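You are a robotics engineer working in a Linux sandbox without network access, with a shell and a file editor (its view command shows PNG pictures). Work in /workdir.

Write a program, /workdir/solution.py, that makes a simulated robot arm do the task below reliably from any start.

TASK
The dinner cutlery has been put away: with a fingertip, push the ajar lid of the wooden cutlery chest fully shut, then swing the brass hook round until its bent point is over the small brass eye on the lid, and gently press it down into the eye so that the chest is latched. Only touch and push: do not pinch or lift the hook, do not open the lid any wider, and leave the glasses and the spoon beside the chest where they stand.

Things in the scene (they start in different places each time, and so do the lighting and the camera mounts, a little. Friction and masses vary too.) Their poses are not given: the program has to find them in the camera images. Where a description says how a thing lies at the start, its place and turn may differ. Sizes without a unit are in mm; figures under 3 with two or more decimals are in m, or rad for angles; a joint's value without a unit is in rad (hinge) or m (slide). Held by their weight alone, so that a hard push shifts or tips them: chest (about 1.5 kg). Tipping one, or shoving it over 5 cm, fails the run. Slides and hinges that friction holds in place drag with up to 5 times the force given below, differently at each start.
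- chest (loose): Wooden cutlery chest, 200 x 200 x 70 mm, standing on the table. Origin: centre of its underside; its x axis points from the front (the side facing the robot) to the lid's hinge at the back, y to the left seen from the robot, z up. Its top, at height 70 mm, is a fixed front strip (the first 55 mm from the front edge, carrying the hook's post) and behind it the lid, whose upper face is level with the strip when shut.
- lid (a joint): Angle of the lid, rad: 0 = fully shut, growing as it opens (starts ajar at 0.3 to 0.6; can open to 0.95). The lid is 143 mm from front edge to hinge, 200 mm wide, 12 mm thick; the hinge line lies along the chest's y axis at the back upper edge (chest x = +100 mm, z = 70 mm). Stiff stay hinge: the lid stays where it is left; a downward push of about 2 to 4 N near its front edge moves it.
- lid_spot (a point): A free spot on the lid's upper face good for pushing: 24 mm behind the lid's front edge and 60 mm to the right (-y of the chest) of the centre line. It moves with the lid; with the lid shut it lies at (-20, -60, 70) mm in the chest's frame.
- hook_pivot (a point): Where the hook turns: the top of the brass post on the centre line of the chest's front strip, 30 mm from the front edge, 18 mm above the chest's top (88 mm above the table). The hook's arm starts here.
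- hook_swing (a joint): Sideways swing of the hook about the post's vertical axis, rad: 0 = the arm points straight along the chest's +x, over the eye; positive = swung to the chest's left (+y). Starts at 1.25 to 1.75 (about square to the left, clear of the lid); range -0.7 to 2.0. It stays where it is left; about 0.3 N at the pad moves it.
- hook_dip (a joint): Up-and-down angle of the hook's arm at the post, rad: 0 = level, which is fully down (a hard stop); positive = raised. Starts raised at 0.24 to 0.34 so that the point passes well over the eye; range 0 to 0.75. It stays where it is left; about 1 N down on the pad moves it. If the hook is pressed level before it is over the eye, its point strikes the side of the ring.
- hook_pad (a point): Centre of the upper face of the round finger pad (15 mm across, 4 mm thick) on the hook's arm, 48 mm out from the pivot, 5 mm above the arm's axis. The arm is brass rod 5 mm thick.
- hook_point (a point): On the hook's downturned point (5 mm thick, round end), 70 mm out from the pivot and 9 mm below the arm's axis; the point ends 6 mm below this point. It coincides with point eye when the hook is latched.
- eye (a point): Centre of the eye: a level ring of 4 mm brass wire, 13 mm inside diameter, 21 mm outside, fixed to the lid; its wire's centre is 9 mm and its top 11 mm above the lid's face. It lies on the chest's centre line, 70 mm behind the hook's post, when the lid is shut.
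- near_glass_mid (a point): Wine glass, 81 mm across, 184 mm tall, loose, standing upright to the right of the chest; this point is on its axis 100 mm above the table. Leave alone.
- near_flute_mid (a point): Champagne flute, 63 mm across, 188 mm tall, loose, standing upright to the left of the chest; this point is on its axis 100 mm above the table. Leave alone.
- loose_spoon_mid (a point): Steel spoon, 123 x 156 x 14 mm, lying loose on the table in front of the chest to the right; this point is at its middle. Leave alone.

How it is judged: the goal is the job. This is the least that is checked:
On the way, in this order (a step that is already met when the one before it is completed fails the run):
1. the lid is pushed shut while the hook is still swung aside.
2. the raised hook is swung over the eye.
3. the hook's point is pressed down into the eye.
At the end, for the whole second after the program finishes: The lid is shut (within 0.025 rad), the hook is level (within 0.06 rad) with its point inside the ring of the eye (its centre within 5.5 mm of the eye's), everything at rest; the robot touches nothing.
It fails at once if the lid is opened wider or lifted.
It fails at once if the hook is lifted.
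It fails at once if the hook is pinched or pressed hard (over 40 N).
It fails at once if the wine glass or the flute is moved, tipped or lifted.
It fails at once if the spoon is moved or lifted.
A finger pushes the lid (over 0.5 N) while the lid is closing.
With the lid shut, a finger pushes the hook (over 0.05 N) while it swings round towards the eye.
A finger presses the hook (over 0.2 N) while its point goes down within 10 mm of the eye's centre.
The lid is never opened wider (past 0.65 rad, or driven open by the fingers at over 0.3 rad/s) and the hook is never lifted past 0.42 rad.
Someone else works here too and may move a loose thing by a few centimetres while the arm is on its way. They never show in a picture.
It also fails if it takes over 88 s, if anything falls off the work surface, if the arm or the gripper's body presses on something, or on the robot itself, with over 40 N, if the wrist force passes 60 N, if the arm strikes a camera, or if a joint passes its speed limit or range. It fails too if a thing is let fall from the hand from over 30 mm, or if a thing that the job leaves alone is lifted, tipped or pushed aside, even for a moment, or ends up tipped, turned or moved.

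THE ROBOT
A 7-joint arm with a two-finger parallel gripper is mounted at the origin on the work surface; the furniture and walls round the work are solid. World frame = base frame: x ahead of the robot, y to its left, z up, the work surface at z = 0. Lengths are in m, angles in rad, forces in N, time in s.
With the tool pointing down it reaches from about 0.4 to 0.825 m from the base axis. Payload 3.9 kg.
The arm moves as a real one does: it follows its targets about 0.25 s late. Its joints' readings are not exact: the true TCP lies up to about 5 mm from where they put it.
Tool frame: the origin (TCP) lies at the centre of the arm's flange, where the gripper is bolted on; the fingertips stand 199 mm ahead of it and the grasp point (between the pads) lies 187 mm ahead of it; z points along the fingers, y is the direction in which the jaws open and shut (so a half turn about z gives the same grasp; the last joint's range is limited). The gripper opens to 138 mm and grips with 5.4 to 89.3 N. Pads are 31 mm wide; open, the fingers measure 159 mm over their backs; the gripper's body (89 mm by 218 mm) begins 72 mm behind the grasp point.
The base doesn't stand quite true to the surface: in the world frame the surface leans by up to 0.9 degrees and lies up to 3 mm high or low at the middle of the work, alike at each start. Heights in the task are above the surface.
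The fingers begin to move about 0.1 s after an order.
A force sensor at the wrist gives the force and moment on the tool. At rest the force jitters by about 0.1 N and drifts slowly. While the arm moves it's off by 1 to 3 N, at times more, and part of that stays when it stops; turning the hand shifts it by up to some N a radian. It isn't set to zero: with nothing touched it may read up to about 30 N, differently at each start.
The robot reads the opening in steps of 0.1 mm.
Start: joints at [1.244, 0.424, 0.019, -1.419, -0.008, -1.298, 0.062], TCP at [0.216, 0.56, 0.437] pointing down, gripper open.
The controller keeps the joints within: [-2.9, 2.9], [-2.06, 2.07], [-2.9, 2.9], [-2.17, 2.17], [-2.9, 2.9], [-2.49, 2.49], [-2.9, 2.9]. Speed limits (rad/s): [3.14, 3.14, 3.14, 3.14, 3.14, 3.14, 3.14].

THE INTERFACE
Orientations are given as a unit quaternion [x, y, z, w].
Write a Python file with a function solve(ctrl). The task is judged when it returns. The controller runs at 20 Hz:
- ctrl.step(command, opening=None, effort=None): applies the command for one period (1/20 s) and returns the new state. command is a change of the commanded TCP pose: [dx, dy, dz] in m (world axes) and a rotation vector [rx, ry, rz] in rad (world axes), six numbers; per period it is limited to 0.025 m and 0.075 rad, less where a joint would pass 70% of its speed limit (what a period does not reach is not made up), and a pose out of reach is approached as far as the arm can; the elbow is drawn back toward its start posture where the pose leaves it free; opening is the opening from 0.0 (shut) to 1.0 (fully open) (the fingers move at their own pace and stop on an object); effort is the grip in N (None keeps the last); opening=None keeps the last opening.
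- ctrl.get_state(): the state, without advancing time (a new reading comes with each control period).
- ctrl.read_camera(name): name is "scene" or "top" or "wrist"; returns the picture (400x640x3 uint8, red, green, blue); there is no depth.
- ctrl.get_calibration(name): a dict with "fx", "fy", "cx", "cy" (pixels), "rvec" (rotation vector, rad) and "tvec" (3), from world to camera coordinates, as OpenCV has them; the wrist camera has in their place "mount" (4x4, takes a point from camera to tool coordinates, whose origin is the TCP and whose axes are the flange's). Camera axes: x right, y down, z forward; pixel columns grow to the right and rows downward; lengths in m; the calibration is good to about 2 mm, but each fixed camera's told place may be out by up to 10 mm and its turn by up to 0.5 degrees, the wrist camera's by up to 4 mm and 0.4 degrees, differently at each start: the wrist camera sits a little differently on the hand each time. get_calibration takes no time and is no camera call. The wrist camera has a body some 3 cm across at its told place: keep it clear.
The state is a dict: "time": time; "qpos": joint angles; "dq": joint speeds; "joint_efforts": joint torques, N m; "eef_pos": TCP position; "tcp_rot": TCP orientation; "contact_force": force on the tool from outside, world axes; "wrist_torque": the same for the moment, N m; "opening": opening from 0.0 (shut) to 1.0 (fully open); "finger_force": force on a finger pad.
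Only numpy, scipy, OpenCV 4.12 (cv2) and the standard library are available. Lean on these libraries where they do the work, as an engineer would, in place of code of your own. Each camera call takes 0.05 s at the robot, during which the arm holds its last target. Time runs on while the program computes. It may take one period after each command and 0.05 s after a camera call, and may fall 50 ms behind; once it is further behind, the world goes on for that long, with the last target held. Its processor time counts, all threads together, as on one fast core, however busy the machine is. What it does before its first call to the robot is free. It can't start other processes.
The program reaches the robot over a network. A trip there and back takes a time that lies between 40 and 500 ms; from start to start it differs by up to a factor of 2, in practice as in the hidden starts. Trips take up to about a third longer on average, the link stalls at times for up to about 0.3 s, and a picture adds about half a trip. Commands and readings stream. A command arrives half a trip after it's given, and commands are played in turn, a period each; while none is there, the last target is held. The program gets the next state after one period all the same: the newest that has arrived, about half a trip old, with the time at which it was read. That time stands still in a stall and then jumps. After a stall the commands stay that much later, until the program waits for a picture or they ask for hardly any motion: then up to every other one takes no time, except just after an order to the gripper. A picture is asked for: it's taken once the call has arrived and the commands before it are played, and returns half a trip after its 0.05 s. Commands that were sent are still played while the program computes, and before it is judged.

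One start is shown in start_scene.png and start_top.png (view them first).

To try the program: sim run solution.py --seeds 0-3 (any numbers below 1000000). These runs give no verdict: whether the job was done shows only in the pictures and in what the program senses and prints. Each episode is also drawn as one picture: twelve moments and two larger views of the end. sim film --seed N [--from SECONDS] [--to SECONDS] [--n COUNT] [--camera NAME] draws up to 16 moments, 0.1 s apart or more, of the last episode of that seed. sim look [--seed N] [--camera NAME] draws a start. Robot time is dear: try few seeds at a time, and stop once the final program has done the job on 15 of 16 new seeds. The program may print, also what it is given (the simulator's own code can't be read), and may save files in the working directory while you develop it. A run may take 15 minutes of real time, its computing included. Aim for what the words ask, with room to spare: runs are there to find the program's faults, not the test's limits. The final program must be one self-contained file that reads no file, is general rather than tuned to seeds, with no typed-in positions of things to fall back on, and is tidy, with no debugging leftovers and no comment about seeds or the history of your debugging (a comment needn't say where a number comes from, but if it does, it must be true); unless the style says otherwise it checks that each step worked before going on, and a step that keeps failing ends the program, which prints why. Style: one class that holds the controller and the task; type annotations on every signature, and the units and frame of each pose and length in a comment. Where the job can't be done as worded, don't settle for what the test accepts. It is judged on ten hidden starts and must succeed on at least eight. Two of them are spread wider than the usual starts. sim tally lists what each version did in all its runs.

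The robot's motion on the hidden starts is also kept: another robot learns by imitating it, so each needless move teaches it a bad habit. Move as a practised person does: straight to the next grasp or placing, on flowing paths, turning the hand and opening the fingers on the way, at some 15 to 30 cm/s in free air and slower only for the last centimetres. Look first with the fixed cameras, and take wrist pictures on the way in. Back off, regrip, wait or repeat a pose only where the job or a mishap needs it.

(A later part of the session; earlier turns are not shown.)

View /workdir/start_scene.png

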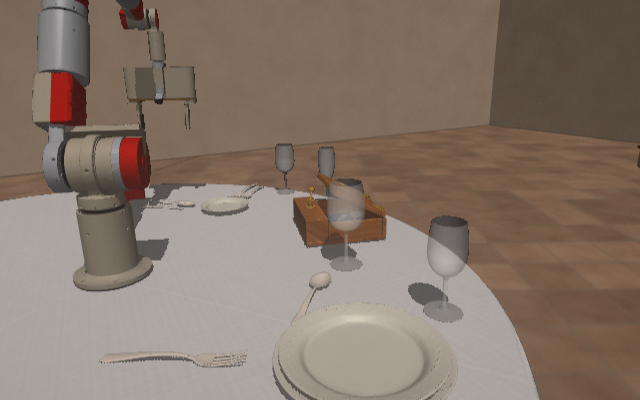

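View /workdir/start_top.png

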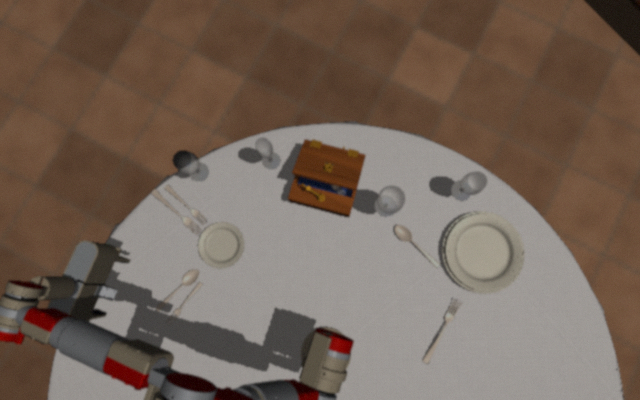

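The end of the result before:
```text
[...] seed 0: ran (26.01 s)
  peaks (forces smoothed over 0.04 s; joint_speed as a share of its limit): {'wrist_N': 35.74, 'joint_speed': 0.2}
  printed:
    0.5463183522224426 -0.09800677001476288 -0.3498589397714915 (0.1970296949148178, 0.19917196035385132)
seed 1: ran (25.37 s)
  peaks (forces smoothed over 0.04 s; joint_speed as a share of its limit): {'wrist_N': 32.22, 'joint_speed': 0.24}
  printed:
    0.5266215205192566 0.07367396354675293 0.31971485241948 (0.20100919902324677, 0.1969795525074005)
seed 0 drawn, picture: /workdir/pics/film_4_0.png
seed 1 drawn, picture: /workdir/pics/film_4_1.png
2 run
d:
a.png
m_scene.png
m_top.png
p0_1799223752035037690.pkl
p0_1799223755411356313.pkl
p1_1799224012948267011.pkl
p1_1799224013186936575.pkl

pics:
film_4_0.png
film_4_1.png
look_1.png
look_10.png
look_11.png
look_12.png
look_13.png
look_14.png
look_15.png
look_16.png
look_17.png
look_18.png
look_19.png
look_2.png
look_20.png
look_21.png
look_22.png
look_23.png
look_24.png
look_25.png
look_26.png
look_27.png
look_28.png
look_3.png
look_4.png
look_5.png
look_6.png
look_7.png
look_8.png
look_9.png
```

```bash
cd /workdir; rm pics/look*; python3 -c "
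import cv2,numpy as np,pickle,glob
np.set_printoptions(precision=1,suppress=True,linewidth=150)
for k,f in enumerate(sorted(glob.glob('d/p1*'))):
    d=pickle.load(open(f,'rb'));print(d['c'])
    ims=[p[2][:,:,::-1] for p in d['pics'][2:]]
    cv2.imwrite(f'd/a{k}.png',np.vstack([np.hstack(ims[:3]),np.hstack(ims[3:])]))
    for p in d['pics']: print(p[1],p[3]['time'],p[4]['time'])
    from scipy.spatial.transform import Rotation as R
    for i,(P,Q,s) in enumerate(d['log']):
        if i%6==0: print(i,round(s['time'],2),P*1e3,(s['eef_pos']-P)*1e3,(R.from_quat(s['tcp_rot'])*R.from_quat(Q).inv()).as_rotvec()*1e3,s['contact_force']-d['f0'],round(s['opening'],3))
    print(s['qpos'])
"
```

View /workdir/d/a0.png

View /workdir/d/a1.png

View /workdir/pics/film_4_0.png

```text
(0.5266215205192566, 0.07367396354675293, np.float64(0.31971485241948))
start 0.0 0.175
start 0.175 0.4417
v1 5.0333 5.3167
v2 7.3167 7.55
lid 17.7083 17.9667
v3 19.7167 19.975
v4 21.7333 22.0083
v5 23.7583 24.0167
0 0.46 [216.7 561.9 430.7] [-0.2  0.6  0.2] [ 1.  -0.1  1.5] [ 2. -1.  0.] 1.0
6 0.79 [224.4 550.3 431.2] [-7.9 12.2 -0.3] [ 1.   0.2 64.9] [ 1.8 -1.2 -0.3] 0.833
12 1.08 [242.1 523.4 432.3] [-20.   30.    5.6] [  5.4  -9.8 166.8] [ 0.8 -1.2  0.6] 0.262
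18 1.36 [267.7 484.6 433.8] [-32.8  46.6   5.1] [  3.4 -10.1 267.2] [ 2.1 -1.   0.6] 0.003
24 1.69 [299.2 437.  435.8] [-38.3  55.6   5. ] [  1.3 -10.4 317.1] [ 1.1 -1.5 -0.2] 0.003
30 1.98 [334.5 383.6 438. ] [-44.5  65.4   4.9] [ -1.  -10.1 370.7] [ 0.7 -1.4  0.5] 0.003
36 2.28 [371.5 327.5 440.2] [-47.8  70.7   4.9] [ -3.3  -8.9 399.4] [ 2.  -0.8  1.2] 0.003
42 2.58 [408.1 272.  442.5] [-47.9  71.1   4.9] [ -5.4  -7.  401.6] [ 1.1  0.  -0.3] 0.003
48 2.88 [442.4 220.2 444.6] [-45.3  67.3   5.2] [ -5.2  -7.5 380.8] [-0.4 -0.3  0.3] 0.003
54 3.19 [472.1 175.1 446.4] [-42.4  54.2   4.9] [ -5.6   0.4 327.3] [ 0.7 -1.2 -1.6] 0.003
60 3.46 [495.3 140.  447.8] [-38.1  47.4   5.4] [ -5.1   0.6 289. ] [-0.1 -0.6  0.7] 0.003
66 3.79 [509.9 117.9 448.7] [-24.9  26.9   6.3] [ -5.4   1.7 176.2] [ 1.  -0.1  0.1] 0.003
72 4.09 [514.  111.6 449. ] [-9.9  6.4  7.2] [-8.9  1.8 65.2] [ 0.5 -0.6 -0.5] 0.003
78 4.39 [514.  111.6 449. ] [-1.5 -1.1  6.2] [-7.5  4.6 10.4] [-0.4 -0.   0.5] 0.003
84 4.69 [514.  111.6 449. ] [ 1.3 -1.3  4.5] [-11.1   7.6   4. ] [-0.  -0.3 -0.7] 0.003
90 4.99 [514.  111.6 449. ] [ 1.  -1.9  7.8] [-9.   1.9  3.5] [-0.4 -0.4  0.3] 0.003
96 5.56 [517.5  98.8 439.6] [-3.6 10.3 16. ] [-9.2  3.9  3. ] [0.2 0.2 0.5] 0.003
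102 5.87 [526.7  64.4 414.5] [-11.8  40.8  35.7] [-6.4  1.6 12.8] [-0.7  3.4  0.1] 0.003
108 6.15 [534.7  34.4 392.6] [-11.6  38.2  38.1] [-9.6  0.6  4.8] [ 0.3  0.5 -0. ] 0.003
114 6.47 [536.   29.4 389. ] [-3.1  7.2 15.8] [-10.6   3.8  -2. ] [ 0.3 -0.2 -0.9] 0.003
120 6.75 [536.   29.4 389. ] [-0.5 -2.1  7.5] [-6.3  4.1 -1.3] [0.1 0.3 0.2] 0.003
126 7.07 [536.   29.4 389. ] [ 0.2 -1.9  5.1] [-9.2  6.8  4.1] [ 0.5 -0.2  0.1] 0.003
132 7.61 [536.   29.4 388.9] [-0.1 -2.5  6.2] [-9.4  4.8  3.1] [-0.3  0.1 -0. ] 0.003
138 7.92 [535.8  29.3 383.4] [ 0.  -2.5 12. ] [-9.3  4.   3. ] [-0.1 -0.1  0.3] 0.003
144 8.22 [535.2  29.1 371.4] [ 0.2 -2.4 20.5] [-9.   2.9  3. ] [ 0.2  0.5 -0.2] 0.003
150 8.52 [534.5  28.9 355. ] [-0.  -2.5 29. ] [-8.2 -1.8  3. ] [-0.3  0.2  0.6] 0.003
156 8.82 [533.6  28.6 336.5] [ 0.7 -2.2 29.9] [-9.   2.7  3. ] [ 0.1 -0.5  0.2] 0.003
162 9.11 [532.8  28.3 318. ] [ 0.9 -2.2 30.3] [-9.3  4.   3. ] [-0.3 -0.5  0.2] 0.003
168 9.42 [532.1  28.1 301.6] [ 0.8 -2.2 27.5] [-9.3  4.1  3. ] [-0.2  0.3 -0.4] 0.003
174 9.72 [531.5  27.9 289.6] [-0.5 -2.9 24. ] [-10.8  11.3   2. ] [-2.3 -0.   8. ] 0.003
180 10.01 [531.3  27.8 284.1] [-2.2 -3.8 16. ] [-11.7  17.9   0.8] [-4.7 -0.9  7.6] 0.003
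186 10.32 [531.3  27.8 284. ] [-3.1 -4.2  8.3] [-12.1  20.2   0.6] [-5.2 -1.5  7.1] 0.003
192 10.61 [531.3  27.8 283.8] [-3.2 -4.2  7. ] [-12.2  20.6   0.5] [-5.3 -1.1  7.1] 0.003
198 10.91 [531.3  27.8 282.6] [-3.2 -4.2  7.6] [-12.3  21.    0.5] [-5.3 -1.1  7.3] 0.003
204 11.22 [531.3  27.8 281.4] [-3.2 -4.2  8.2] [-12.2  20.2   0.5] [-5.2 -1.1  7.2] 0.003
210 11.51 [531.3  27.8 280.2] [-3.3 -4.3  8.3] [-12.2  20.4   0.4] [-5.2 -1.6  6.8] 0.003
216 11.82 [531.3  27.8 279. ] [-3.3 -4.3  8.1] [-12.3  20.9   0.4] [-5.7 -1.5  6.8] 0.003
222 12.12 [531.3  27.8 277.8] [-3.4 -4.3  8.1] [-12.4  21.1   0.4] [-5.7 -1.6  6.8] 0.003
228 12.42 [531.3  27.8 276.6] [-3.4 -4.4  8.1] [-12.4  21.3   0.4] [-6.1 -1.8  7.3] 0.003
234 12.71 [531.3  27.8 275.4] [-3.5 -4.4  8.1] [-12.5  21.5   0.4] [-6.3 -1.4  7.6] 0.003
240 12.99 [531.3  27.8 274.2] [-3.5 -4.4  8.1] [-12.5  21.5   0.4] [-5.9 -1.6  7.1] 0.003
246 13.31 [531.3  27.8 273. ] [-3.5 -4.4  8. ] [-12.5  21.7   0.3] [-6.  -1.2  7. ] 0.003
252 13.62 [531.3  27.8 271.8] [-3.6 -4.4  8. ] [-12.6  21.9   0.3] [-6.2 -1.5  6.8] 0.003
258 13.91 [531.3  27.8 270.6] [-3.6 -4.4  8. ] [-12.6  22.1   0.3] [-6.1 -1.3  6.4] 0.003
264 14.22 [531.3  27.8 269.4] [-3.6 -4.5  7.9] [-12.7  22.3   0.3] [-6.2 -1.4  6.6] 0.003
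270 14.51 [531.3  27.8 268.2] [-3.6 -4.5  7.9] [-12.7  22.3   0.3] [-6.4 -1.2  6.1] 0.003
276 14.81 [531.3  27.8 267. ] [-3.4 -4.4  8.1] [-12.4  21.2   6.5] [-6.  -1.4  6.7] 0.003
282 15.12 [531.3  27.8 265.8] [-3.3 -4.4  8.1] [-12.3  20.8   9.4] [-6.3 -1.6  7.2] 0.003
288 15.42 [531.3  27.8 264.6] [-3.3 -4.4  8.1] [-12.3  20.8   9.3] [-5.9 -1.7  7.2] 0.003
294 15.7 [531.3  27.8 263.4] [-3.3 -4.4  8.2] [-12.3  20.8   9.2] [-6.2 -1.9  6.7] 0.003
300 16.01 [531.3  27.8 262.2] [-3.3 -4.4  8.2] [-12.1  20.8   8.7] [-6.4 -1.9  7. ] 0.003
306 16.32 [531.3  27.8 261. ] [-3.3 -4.4  8.8] [-12.4  20.8   9.3] [-7.4 -1.3 11.7] 0.003
312 16.62 [531.3  27.8 259.8] [-3.3 -4.4  9.8] [-12.5  20.8   9.5] [-8.9 -1.1 17.5] 0.003
318 16.92 [531.3  27.8 258.6] [-3.3 -4.4 10.9] [-12.6  20.7   9.5] [-10.3  -0.9  23.2] 0.003
324 17.22 [531.3  27.8 257.8] [-3.3 -4.4 11.5] [-12.6  20.6   9.6] [-11.9  -0.4  28.8] 0.003
330 17.51 [531.3  27.8 257.8] [-3.6 -3.6 11.5] [-16.9  18.7  11.1] [-11.2  -0.9  29. ] 0.003
336 18.06 [530.9  28.1 260.1] [-3.2 -3.9  9.2] [-16.8  18.8  10.8] [-11.5   0.4  30.3] 0.003
342 18.37 [526.3  31.7 286.4] [  1.4  -7.5 -17.1] [-16.8  18.8  10. ] [-11.5   0.2  30.4] 0.003
348 18.66 [520.1  36.5 321.5] [  4.1  -9.6 -41.9] [-12.3  21.6   5.6] [-0.2 -1.8 -1. ] 0.003
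354 18.97 [517.1  38.9 339. ] [  4.1  -4.3 -20.9] [-8.4  4.8  7.1] [-0.2  0.3 -0.2] 0.003
360 19.27 [517.1  38.9 339. ] [ 0.4 -0.2  2.2] [-8.3  3.3  8.6] [ 0.5  0.8 -0.1] 0.003
366 19.55 [517.1  38.9 339. ] [-0.2 -1.5  5.9] [-9.1  4.4  5.3] [ 0.3 -0.3 -0.3] 0.003
372 20.13 [513.6  41.6 339. ] [ 3.2 -5.3  6.5] [-9.5  4.1  3.1] [-0.1 -0.2 -0.1] 0.003
378 20.43 [492.9  57.8 339. ] [ 23.4 -21.3   8.7] [-8.7 -0.1 -1.6] [ 0.6  0.4 -1. ] 0.003
384 20.73 [469.1  76.4 339. ] [ 29.7 -25.8   7.6] [-9.   2.   0.9] [0.1 0.2 0.1] 0.003
390 21.03 [460.2  83.3 339. ] [ 14.5 -12.2   7. ] [-9.2  3.4  6.6] [ 0.   0.  -0.2] 0.003
396 21.32 [460.2  83.3 339. ] [ 1.9 -3.4  6.8] [-9.3  3.6  5.1] [-0.3  0.3  0. ] 0.003
402 21.63 [460.2  83.3 339. ] [ 0.  -2.1  6.5] [-9.4  4.1  5. ] [ 0.3 -0.1  0.3] 0.003
408 22.21 [454.6  83.6 338.5] [ 5.3 -2.9  7.1] [-10.    3.8   2.9] [ 0.1  0.1 -0. ] 0.003
414 22.51 [433.4  84.9 336.5] [22.9 -4.   8.6] [-9.5  4.   4.4] [ 0.3 -0.5  0.6] 0.003
420 22.81 [412.1  86.2 334.5] [26.9 -4.3  9.2] [-9.2  3.9  2.9] [0.4 0.2 0.3] 0.003
426 23.11 [406.5  86.6 334. ] [11.1 -3.1  7.8] [-8.4  4.1  2.6] [-0.5  0.2 -0.8] 0.003
432 23.41 [406.5  86.6 334. ] [ 1.1 -2.5  6.7] [-8.2  4.1  2.4] [-0.  -0.   0.2] 0.003
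438 23.71 [406.5  86.6 334. ] [-0.1 -2.5  6.5] [-8.8  4.2  2.4] [0.4 0.2 0. ] 0.003
[ 0.4  0.2 -0.1 -2.   0.  -0.9  1.5]
(0.5463183522224426, -0.09800677001476288, np.float64(-0.3498589397714915))
start 0.0 0.1833
start 0.1833 0.45
v1 5.05 5.3333
v2 7.325 7.6167
lid 17.95 18.2417
v3 19.9917 20.2333
v4 22.0083 22.4
v5 24.0583 24.625
0 0.49 [216.7 561.8 430.7] [-0.2  0.6  0.1] [ 0.8 -0.   1.9] [ 0.6  2.8 -0.3] 1.0
6 0.8 [225.6 545.7 431.2] [-9.1 16.8 -0.3] [ 1.2  0.1 82.8] [ 0.5  3.2 -0.3] 0.863
12 1.11 [246.1 508.6 432.3] [-23.2  40.9   5.3] [  5.1 -10.2 209.2] [ 0.7  4.2 -0.5] 0.262
18 1.4 [275.7 455.  433.9] [-36.7  63.7   5.3] [  3.4 -10.7 330.9] [ 0.8  5.3 -0.7] 0.003
24 1.68 [312.  389.1 435.8] [-48.5  85.6   5.1] [  1.2 -11.1 440.9] [ 0.8  3.2 -0.4] 0.003
30 2.0 [352.7 315.3 438. ] [-53.   95.1   5.3] [ -1.8 -10.6 488.4] [1.7 2.8 0. ] 0.003
36 2.3 [395.4 237.9 440.2] [-56.  101.4   5.3] [ -4.4  -8.5 520.1] [2.  3.7 1. ] 0.003
42 2.61 [437.7 161.2 442.5] [-54.6  99.9   5.3] [ -5.7  -6.2 511.8] [ 1.8  0.9 -0.6] 0.003
48 2.9 [477.3  89.6 444.6] [-56.4  93.9   4.3] [ -4.2   2.3 494.3] [ 2.2 -0.5  0.1] 0.003
54 3.21 [511.6  27.3 446.4] [-49.6  81.6   4.9] [ -2.9   2.6 428.4] [ 1.1 -1.   0. ] 0.003
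60 3.5 [538.4 -21.3 447.8] [-41.8  66.8   5.5] [ -2.1   4.4 352.5] [ 2.   0.3 -1.2] 0.003
66 3.81 [555.3 -51.8 448.7] [-29.1  41.4   6.6] [ -2.4   5.2 228.6] [ 1.4 -0.8 -0.6] 0.003
72 4.1 [560.  -60.4 449. ] [-15.3  12.1   8.1] [-4.6  5.  89.1] [ 0.7 -1.2 -0.1] 0.003
78 4.39 [560.  -60.4 449. ] [-3.3 -0.6  7.1] [-2.2  7.  14.1] [-0.4 -0.2 -0.4] 0.003
84 4.7 [560.  -60.4 449. ] [ 1.1 -1.8  3.6] [-5.4 14.9  4.2] [ 0.1 -0.5 -0.5] 0.003
90 4.99 [560.  -60.4 449. ] [ 1.8 -2.2  7.9] [-5.9  5.1  4.1] [ 0.8 -0.4  0.2] 0.003
96 5.58 [554.7 -72.6 439.6] [ 5.1  9.6 16. ] [-4.7  8.7  3.1] [ 0.  -0.4  0. ] 0.003
102 5.88 [ 540.6 -105.3  414.5] [16.6 40.1 34.8] [-2.7  8.2 12.2] [1.1 2.1 0.7] 0.003
108 6.17 [ 528.3 -133.8  392.6] [16.7 36.2 36. ] [-5.   9.1  3.7] [-0.5 -0.6  1.4] 0.003
114 6.47 [ 526.2 -138.6  389. ] [ 5.2  9.2 17.1] [-4.8  8.5  0.1] [-0.6 -0.3  0. ] 0.003
120 6.78 [ 526.2 -138.6  389. ] [ 0.2 -2.9  6.9] [-4.1  9.9 -0.6] [-0.5 -0.3 -0.6] 0.003
126 7.08 [ 526.2 -138.6  389. ] [0.6 0.2 6.5] [-4.6  9.   8.7] [-0.2 -0.3  0.1] 0.003
132 7.65 [ 526.2 -138.6  388.9] [-0.2 -2.6  6.7] [-4.8  8.9  3. ] [ 0.4 -0.3 -0.2] 0.003
138 7.97 [ 525.9 -138.5  383.4] [ 0.  -2.7 12. ] [-4.8  8.9  2.9] [ 0.4 -0.2 -0.1] 0.003
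144 8.26 [ 525.4 -138.3  371.4] [ 0.3 -2.8 20.8] [-4.8  8.4  3. ] [ 0.3 -0.5  0.2] 0.003
150 8.56 [ 524.7 -138.   355. ] [-0.1 -2.8 29.8] [-5.2  3.7  3. ] [ 0.  -0.4  0.3] 0.003
156 8.84 [ 523.8 -137.7  336.5] [ 0.6 -2.9 32.7] [-5.   6.6  3.1] [-0.3 -0.1 -0.2] 0.003
162 9.17 [ 523.  -137.4  318. ] [ 0.9 -3.  30.8] [-4.8  8.8  3. ] [ 0.3 -0.4 -0. ] 0.003
168 9.45 [ 522.3 -137.1  301.6] [-0.  -2.7 31.1] [-3.3 15.3  1.1] [-1.9  0.8  8.5] 0.003
174 9.77 [ 521.8 -136.9  289.6] [-0.9 -2.6 25.2] [-2.9 17.7  1.1] [-3.1  1.   8.6] 0.003
180 10.05 [ 521.5 -136.9  284.1] [-1.6 -2.4 17.8] [-2.2 19.9  1. ] [-4.   1.9  7.9] 0.003
186 10.37 [ 521.5 -136.9  284. ] [-2.  -2.2  9.2] [-2.  20.1  9.9] [-3.4  0.6  7.4] 0.003
192 10.64 [ 521.5 -136.9  283.8] [-2.2 -2.1  7.5] [-1.9 20.4 10.5] [-3.6  1.   7.5] 0.003
198 10.96 [ 521.5 -136.9  282.6] [-2.2 -2.1  8. ] [-1.7 21.1 10.5] [-3.5  1.3  7.4] 0.003
204 11.27 [ 521.5 -136.9  281.4] [-2.3 -2.1  8.4] [-1.7 21.2 10.5] [-4.1  1.2  7.4] 0.003
210 11.56 [ 521.5 -136.9  280.2] [-2.4 -2.   8.8] [-1.7 21.  10.5] [-4.3  1.3  7.3] 0.003
216 11.86 [ 521.5 -136.9  279. ] [-2.4 -2.   8.7] [-1.7 21.1 10.6] [-4.1  1.2  7.3] 0.003
222 12.16 [ 521.5 -136.9  277.8] [-2.5 -2.   8.7] [-1.5 21.6 10.6] [-3.9  1.4  7. ] 0.003
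228 12.44 [ 521.5 -136.9  276.6] [-2.5 -2.   8.7] [-1.5 21.9 10.6] [-4.5  1.8  7.4] 0.003
234 12.77 [ 521.5 -136.9  275.4] [-2.6 -1.9  8.5] [-1.4 22.2 10.6] [-4.3  1.7  7.4] 0.003
240 13.07 [ 521.5 -136.9  274.2] [-2.6 -1.9  8.5] [-1.3 22.4 10.6] [-3.9  1.6  7.4] 0.003
246 13.37 [ 521.5 -136.9  273. ] [-2.6 -1.9  8.5] [-1.3 22.4 10.7] [-4.5  1.4  7.3] 0.003
252 13.66 [ 521.5 -136.9  271.8] [-2.7 -1.9  8.5] [-1.2 22.6 10.7] [-4.7  1.3  7.2] 0.003
258 13.96 [ 521.5 -136.9  270.6] [-2.7 -1.9  8.4] [-1.2 22.9 10.7] [-5.2  1.6  7.5] 0.003
264 14.26 [ 521.5 -136.9  269.4] [-2.8 -1.9  8.4] [-1.1 23.1 10.7] [-4.9  1.7  7.1] 0.003
270 14.56 [ 521.5 -136.9  268.2] [-2.8 -1.8  8.4] [-1.  23.2 10.8] [-4.9  1.4  7.2] 0.003
276 14.87 [ 521.5 -136.9  267. ] [-2.8 -1.8  8.3] [-1.  23.4 10.9] [-5.   1.5  6.8] 0.003
282 15.16 [ 521.5 -136.9  265.8] [-2.8 -1.8  8.4] [-1.  23.3 11. ] [-5.3  1.6  7.1] 0.003
288 15.47 [ 521.5 -136.9  264.6] [-2.8 -1.8  8.4] [-1.  23.3 11.1] [-5.3  1.5  7.5] 0.003
294 15.76 [ 521.5 -136.9  263.4] [-2.8 -1.8  8.5] [-1.  23.3 11.1] [-4.7  1.8  7.7] 0.003
300 16.05 [ 521.5 -136.9  262.2] [-2.8 -1.8  8.5] [-1.  23.3 11.1] [-5.2  1.8  7.7] 0.003
306 16.34 [ 521.5 -136.9  261. ] [-2.8 -1.8  8.5] [-1.  23.3 11.1] [-5.3  1.8  7.8] 0.003
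312 16.65 [ 521.5 -136.9  259.8] [-2.8 -1.8  9.4] [-1.1 23.4 11.4] [-6.6  2.7 13.6] 0.003
318 16.96 [ 521.5 -136.9  258.6] [-2.8 -1.8 10.4] [-1.2 23.3 11.4] [-7.9  3.1 19. ] 0.003
324 17.26 [ 521.5 -136.9  257.4] [-2.8 -1.8 11.5] [-1.3 23.3 11.5] [-9.1  3.9 24.7] 0.003
330 17.55 [ 521.5 -136.9  257. ] [-2.8 -1.8 11.7] [-1.5 23.3 11.7] [-10.4   4.4  29.8] 0.003
336 17.85 [ 521.5 -136.9  257. ] [-2.8 -1.8 11.6] [-1.6 23.2 11.7] [-11.4   4.8  32.9] 0.003
342 18.38 [ 521.1 -135.   265.5] [-2.3 -3.7  3.1] [-1.6 23.3 11.8] [-11.5   4.9  33.7] 0.003
348 18.75 [ 519.4 -128.1  298. ] [ -0.7 -10.6 -29.3] [-1.7 23.2 10.4] [-10.4   4.5  30.6] 0.003
354 19.04 [ 517.7 -121.2  330.5] [ -1.2 -14.9 -47.9] [-1.8 25.7  1.8] [-1.1 -0.9 -0.4] 0.003
360 19.34 [ 517.2 -119.3  339. ] [  0.8  -7.9 -17.6] [-4.4  9.9  3.4] [-0.3 -0.9 -1.3] 0.003
366 19.63 [ 517.2 -119.3  339. ] [ 0.3 -1.9  3. ] [-4.8  8.6  6.2] [-0.1  0.4  0.5] 0.003
372 19.95 [ 517.2 -119.3  339. ] [-0.1 -1.9  6.1] [-4.9  9.4  4.5] [-0.  -0.4  0.2] 0.003
378 20.48 [ 514.6 -108.4  339. ] [  2.5 -13.4   6.5] [-4.6  9.   3.1] [ 0.2 -0.4  0. ] 0.003
384 20.82 [507.5 -79.1 339. ] [  9.  -40.5   9.4] [-5.9  2.5 -7.3] [ 0.6 -0.8  0.6] 0.003
390 21.09 [501.3 -53.5 339. ] [  9.3 -37.1   7.4] [-4.3  7.1  3.7] [ 1.1 -0.5 -0.2] 0.003
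396 21.4 [500.2 -49.3 339. ] [  3.1 -12.2   6.8] [-4.6  8.5  7.4] [ 0.3  0.7 -0.2] 0.003
402 21.71 [500.2 -49.3 339. ] [ 0.2 -3.4  6.6] [-4.8  8.9  3.9] [ 0.  -0.2 -0.4] 0.003
408 22.01 [500.2 -49.3 339. ] [ 0.1 -1.9  6.5] [-4.8  9.   5.5] [0.1 0.  0.2] 0.003
414 22.7 [491.6 -41.5 337.9] [  8.3 -10.2   7.7] [-5.1  8.9  3. ] [ 0.1 -0.1 -0. ] 0.003
420 23.0 [474.2 -26.  335.8] [ 20.4 -21.5   9. ] [-4.9  9.1  2.5] [-0.4 -0.8  0.4] 0.003
426 23.32 [461.2 -14.3 334.1] [ 17.5 -20.    8.9] [-4.8  8.8 -0.2] [ 0.2 -0.3 -0.1] 0.003
432 23.62 [460.1 -13.3 334. ] [ 4.5 -4.8  7.3] [-4.7  8.7  7.1] [ 0.  -0.5 -0.3] 0.003
438 23.91 [460.1 -13.3 334. ] [ 0.3 -2.3  6.6] [-5.1  8.8  4.9] [ 0.2 -0.4 -0.1] 0.003
[ 0.1  0.3 -0.  -1.9  0.  -1.   1.9]
```

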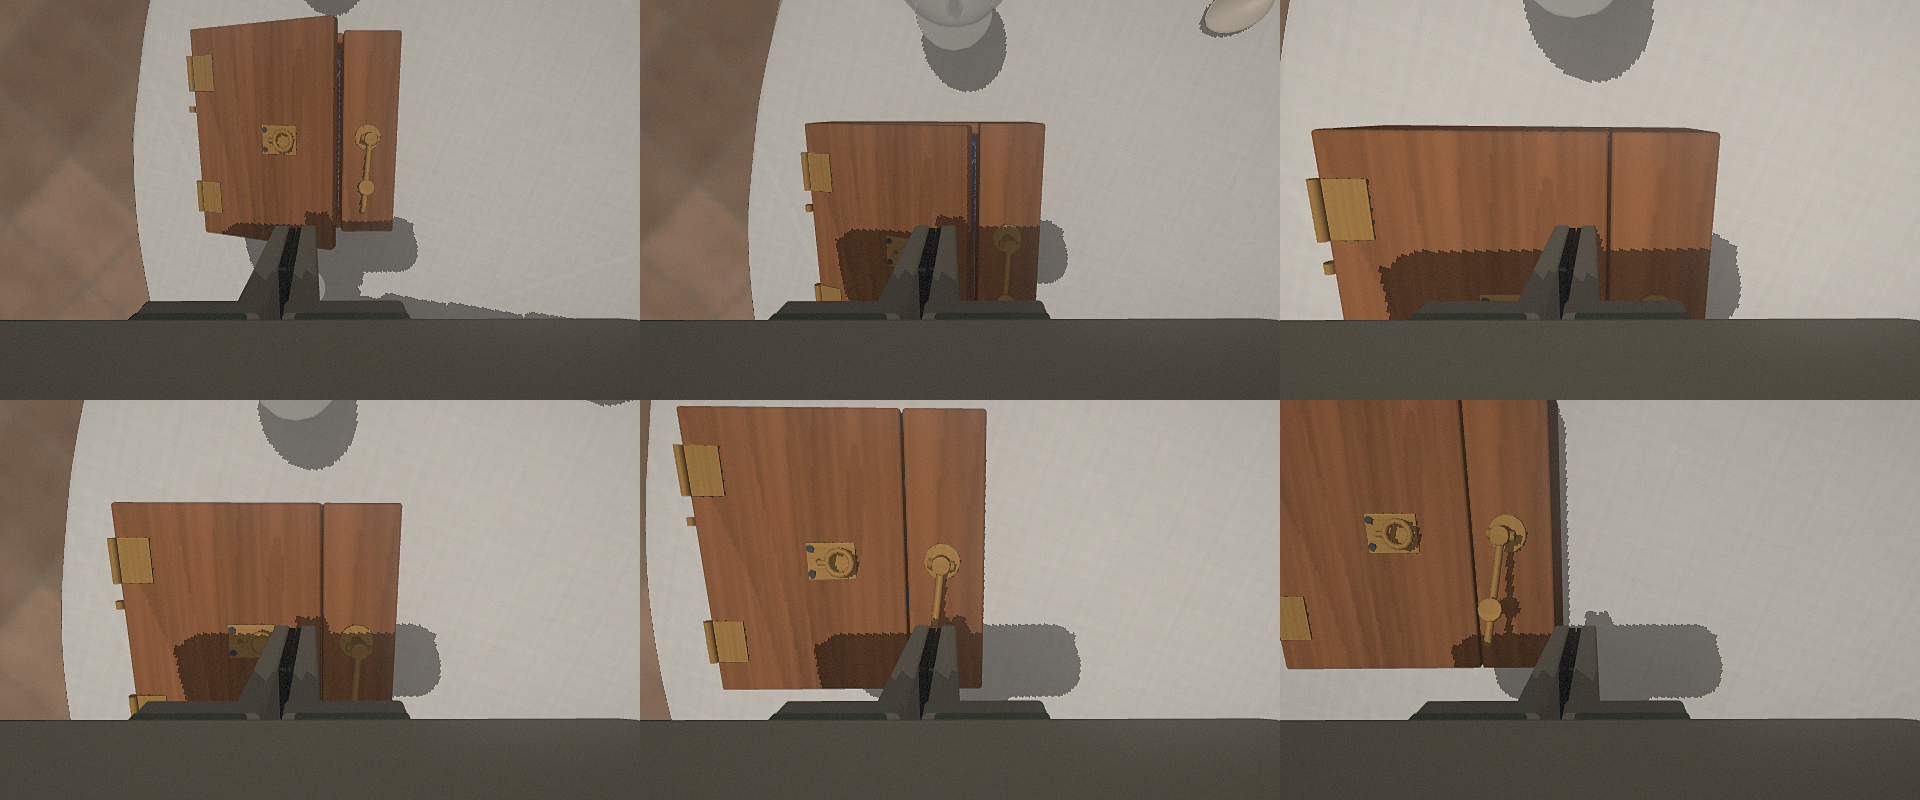

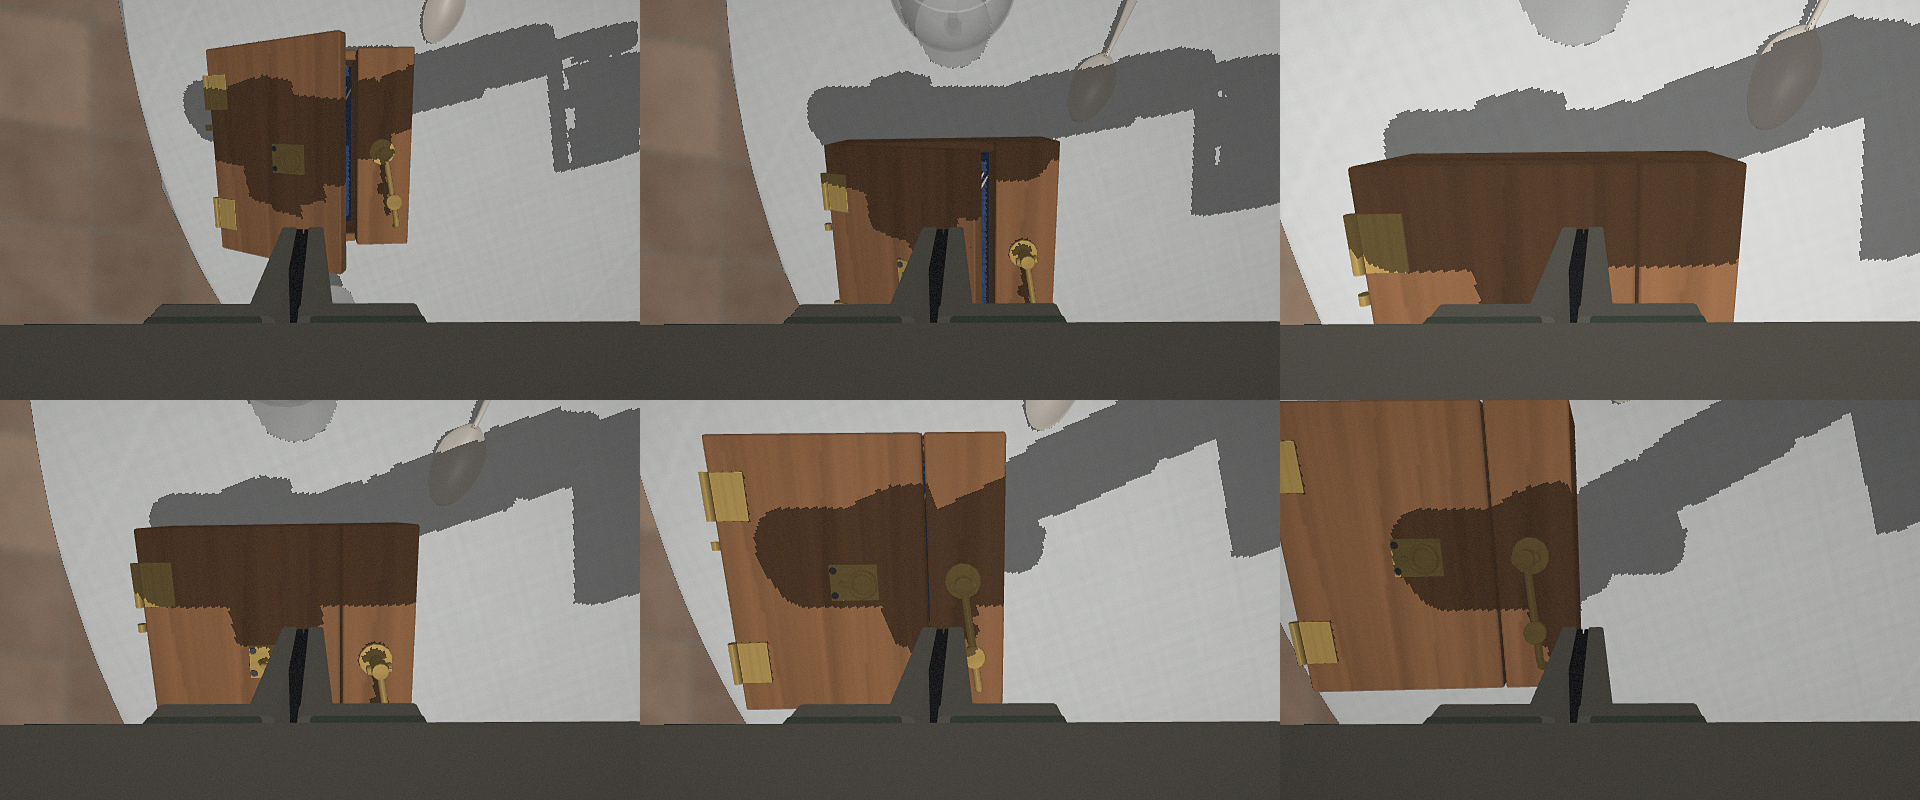

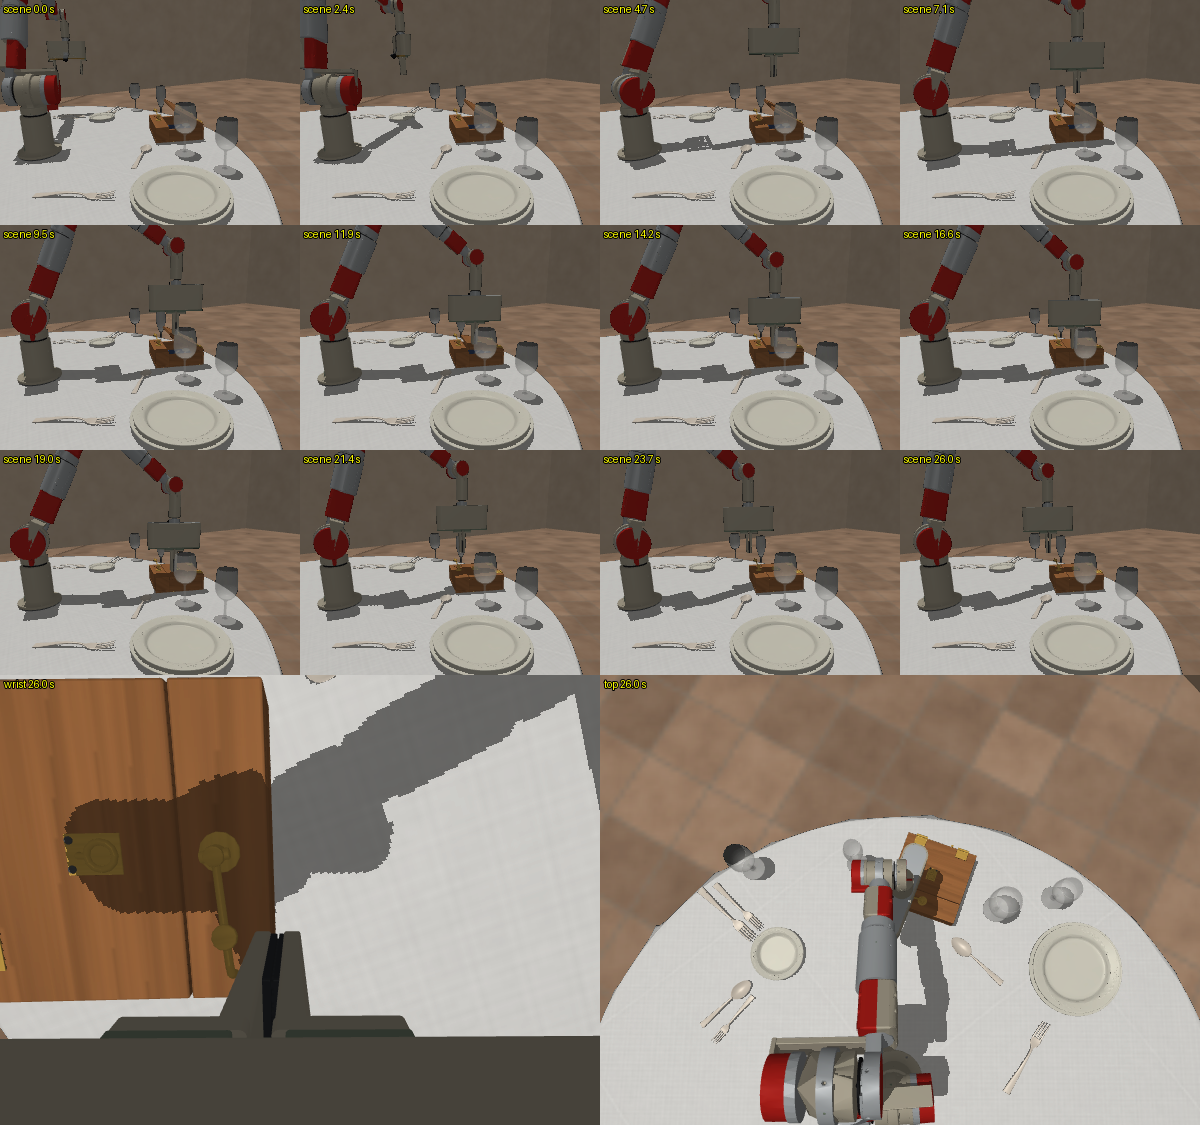

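```bash
cd /workdir; python3 -c "
import cv2,numpy as np,pickle,glob
D=[pickle.load(open(f,'rb')) for f in sorted(glob.glob('d/p1*'))]
rows=[]
for d,i in ((D[0],6),(D[1],2),(D[1],7)):
    f=cv2.GaussianBlur(d['pics'][i][2].astype(np.float32),(0,0),0.8)+3
    L=np.log(f);a=L[...,0]-L[...,1];b=L[...,1]-L[...,2]
    rows.append(np.hstack([np.clip((b-a+.2)*300,0,255),np.clip((a+b+.1)*200,0,255)]))
cv2.imwrite('d/a.png',np.vstack(rows))
z=lambda a:cv2.resize(a[:,:,::-1],None,fx=5,fy=5,interpolation=cv2.INTER_CUBIC)
cv2.imwrite('d/b.png',np.vstack([z(D[0]['pics'][7][2][95:275,60:340]),z(D[0]['pics'][6][2][30:130,20:300])]))
"
```

View /workdir/d/a.png

View /workdir/d/b.png

```text
[ WARN:0@0.070] global loadsave.cpp:1063 imwrite_ Unsupported depth image for selected encoder is fallbacked to CV_8U.
```

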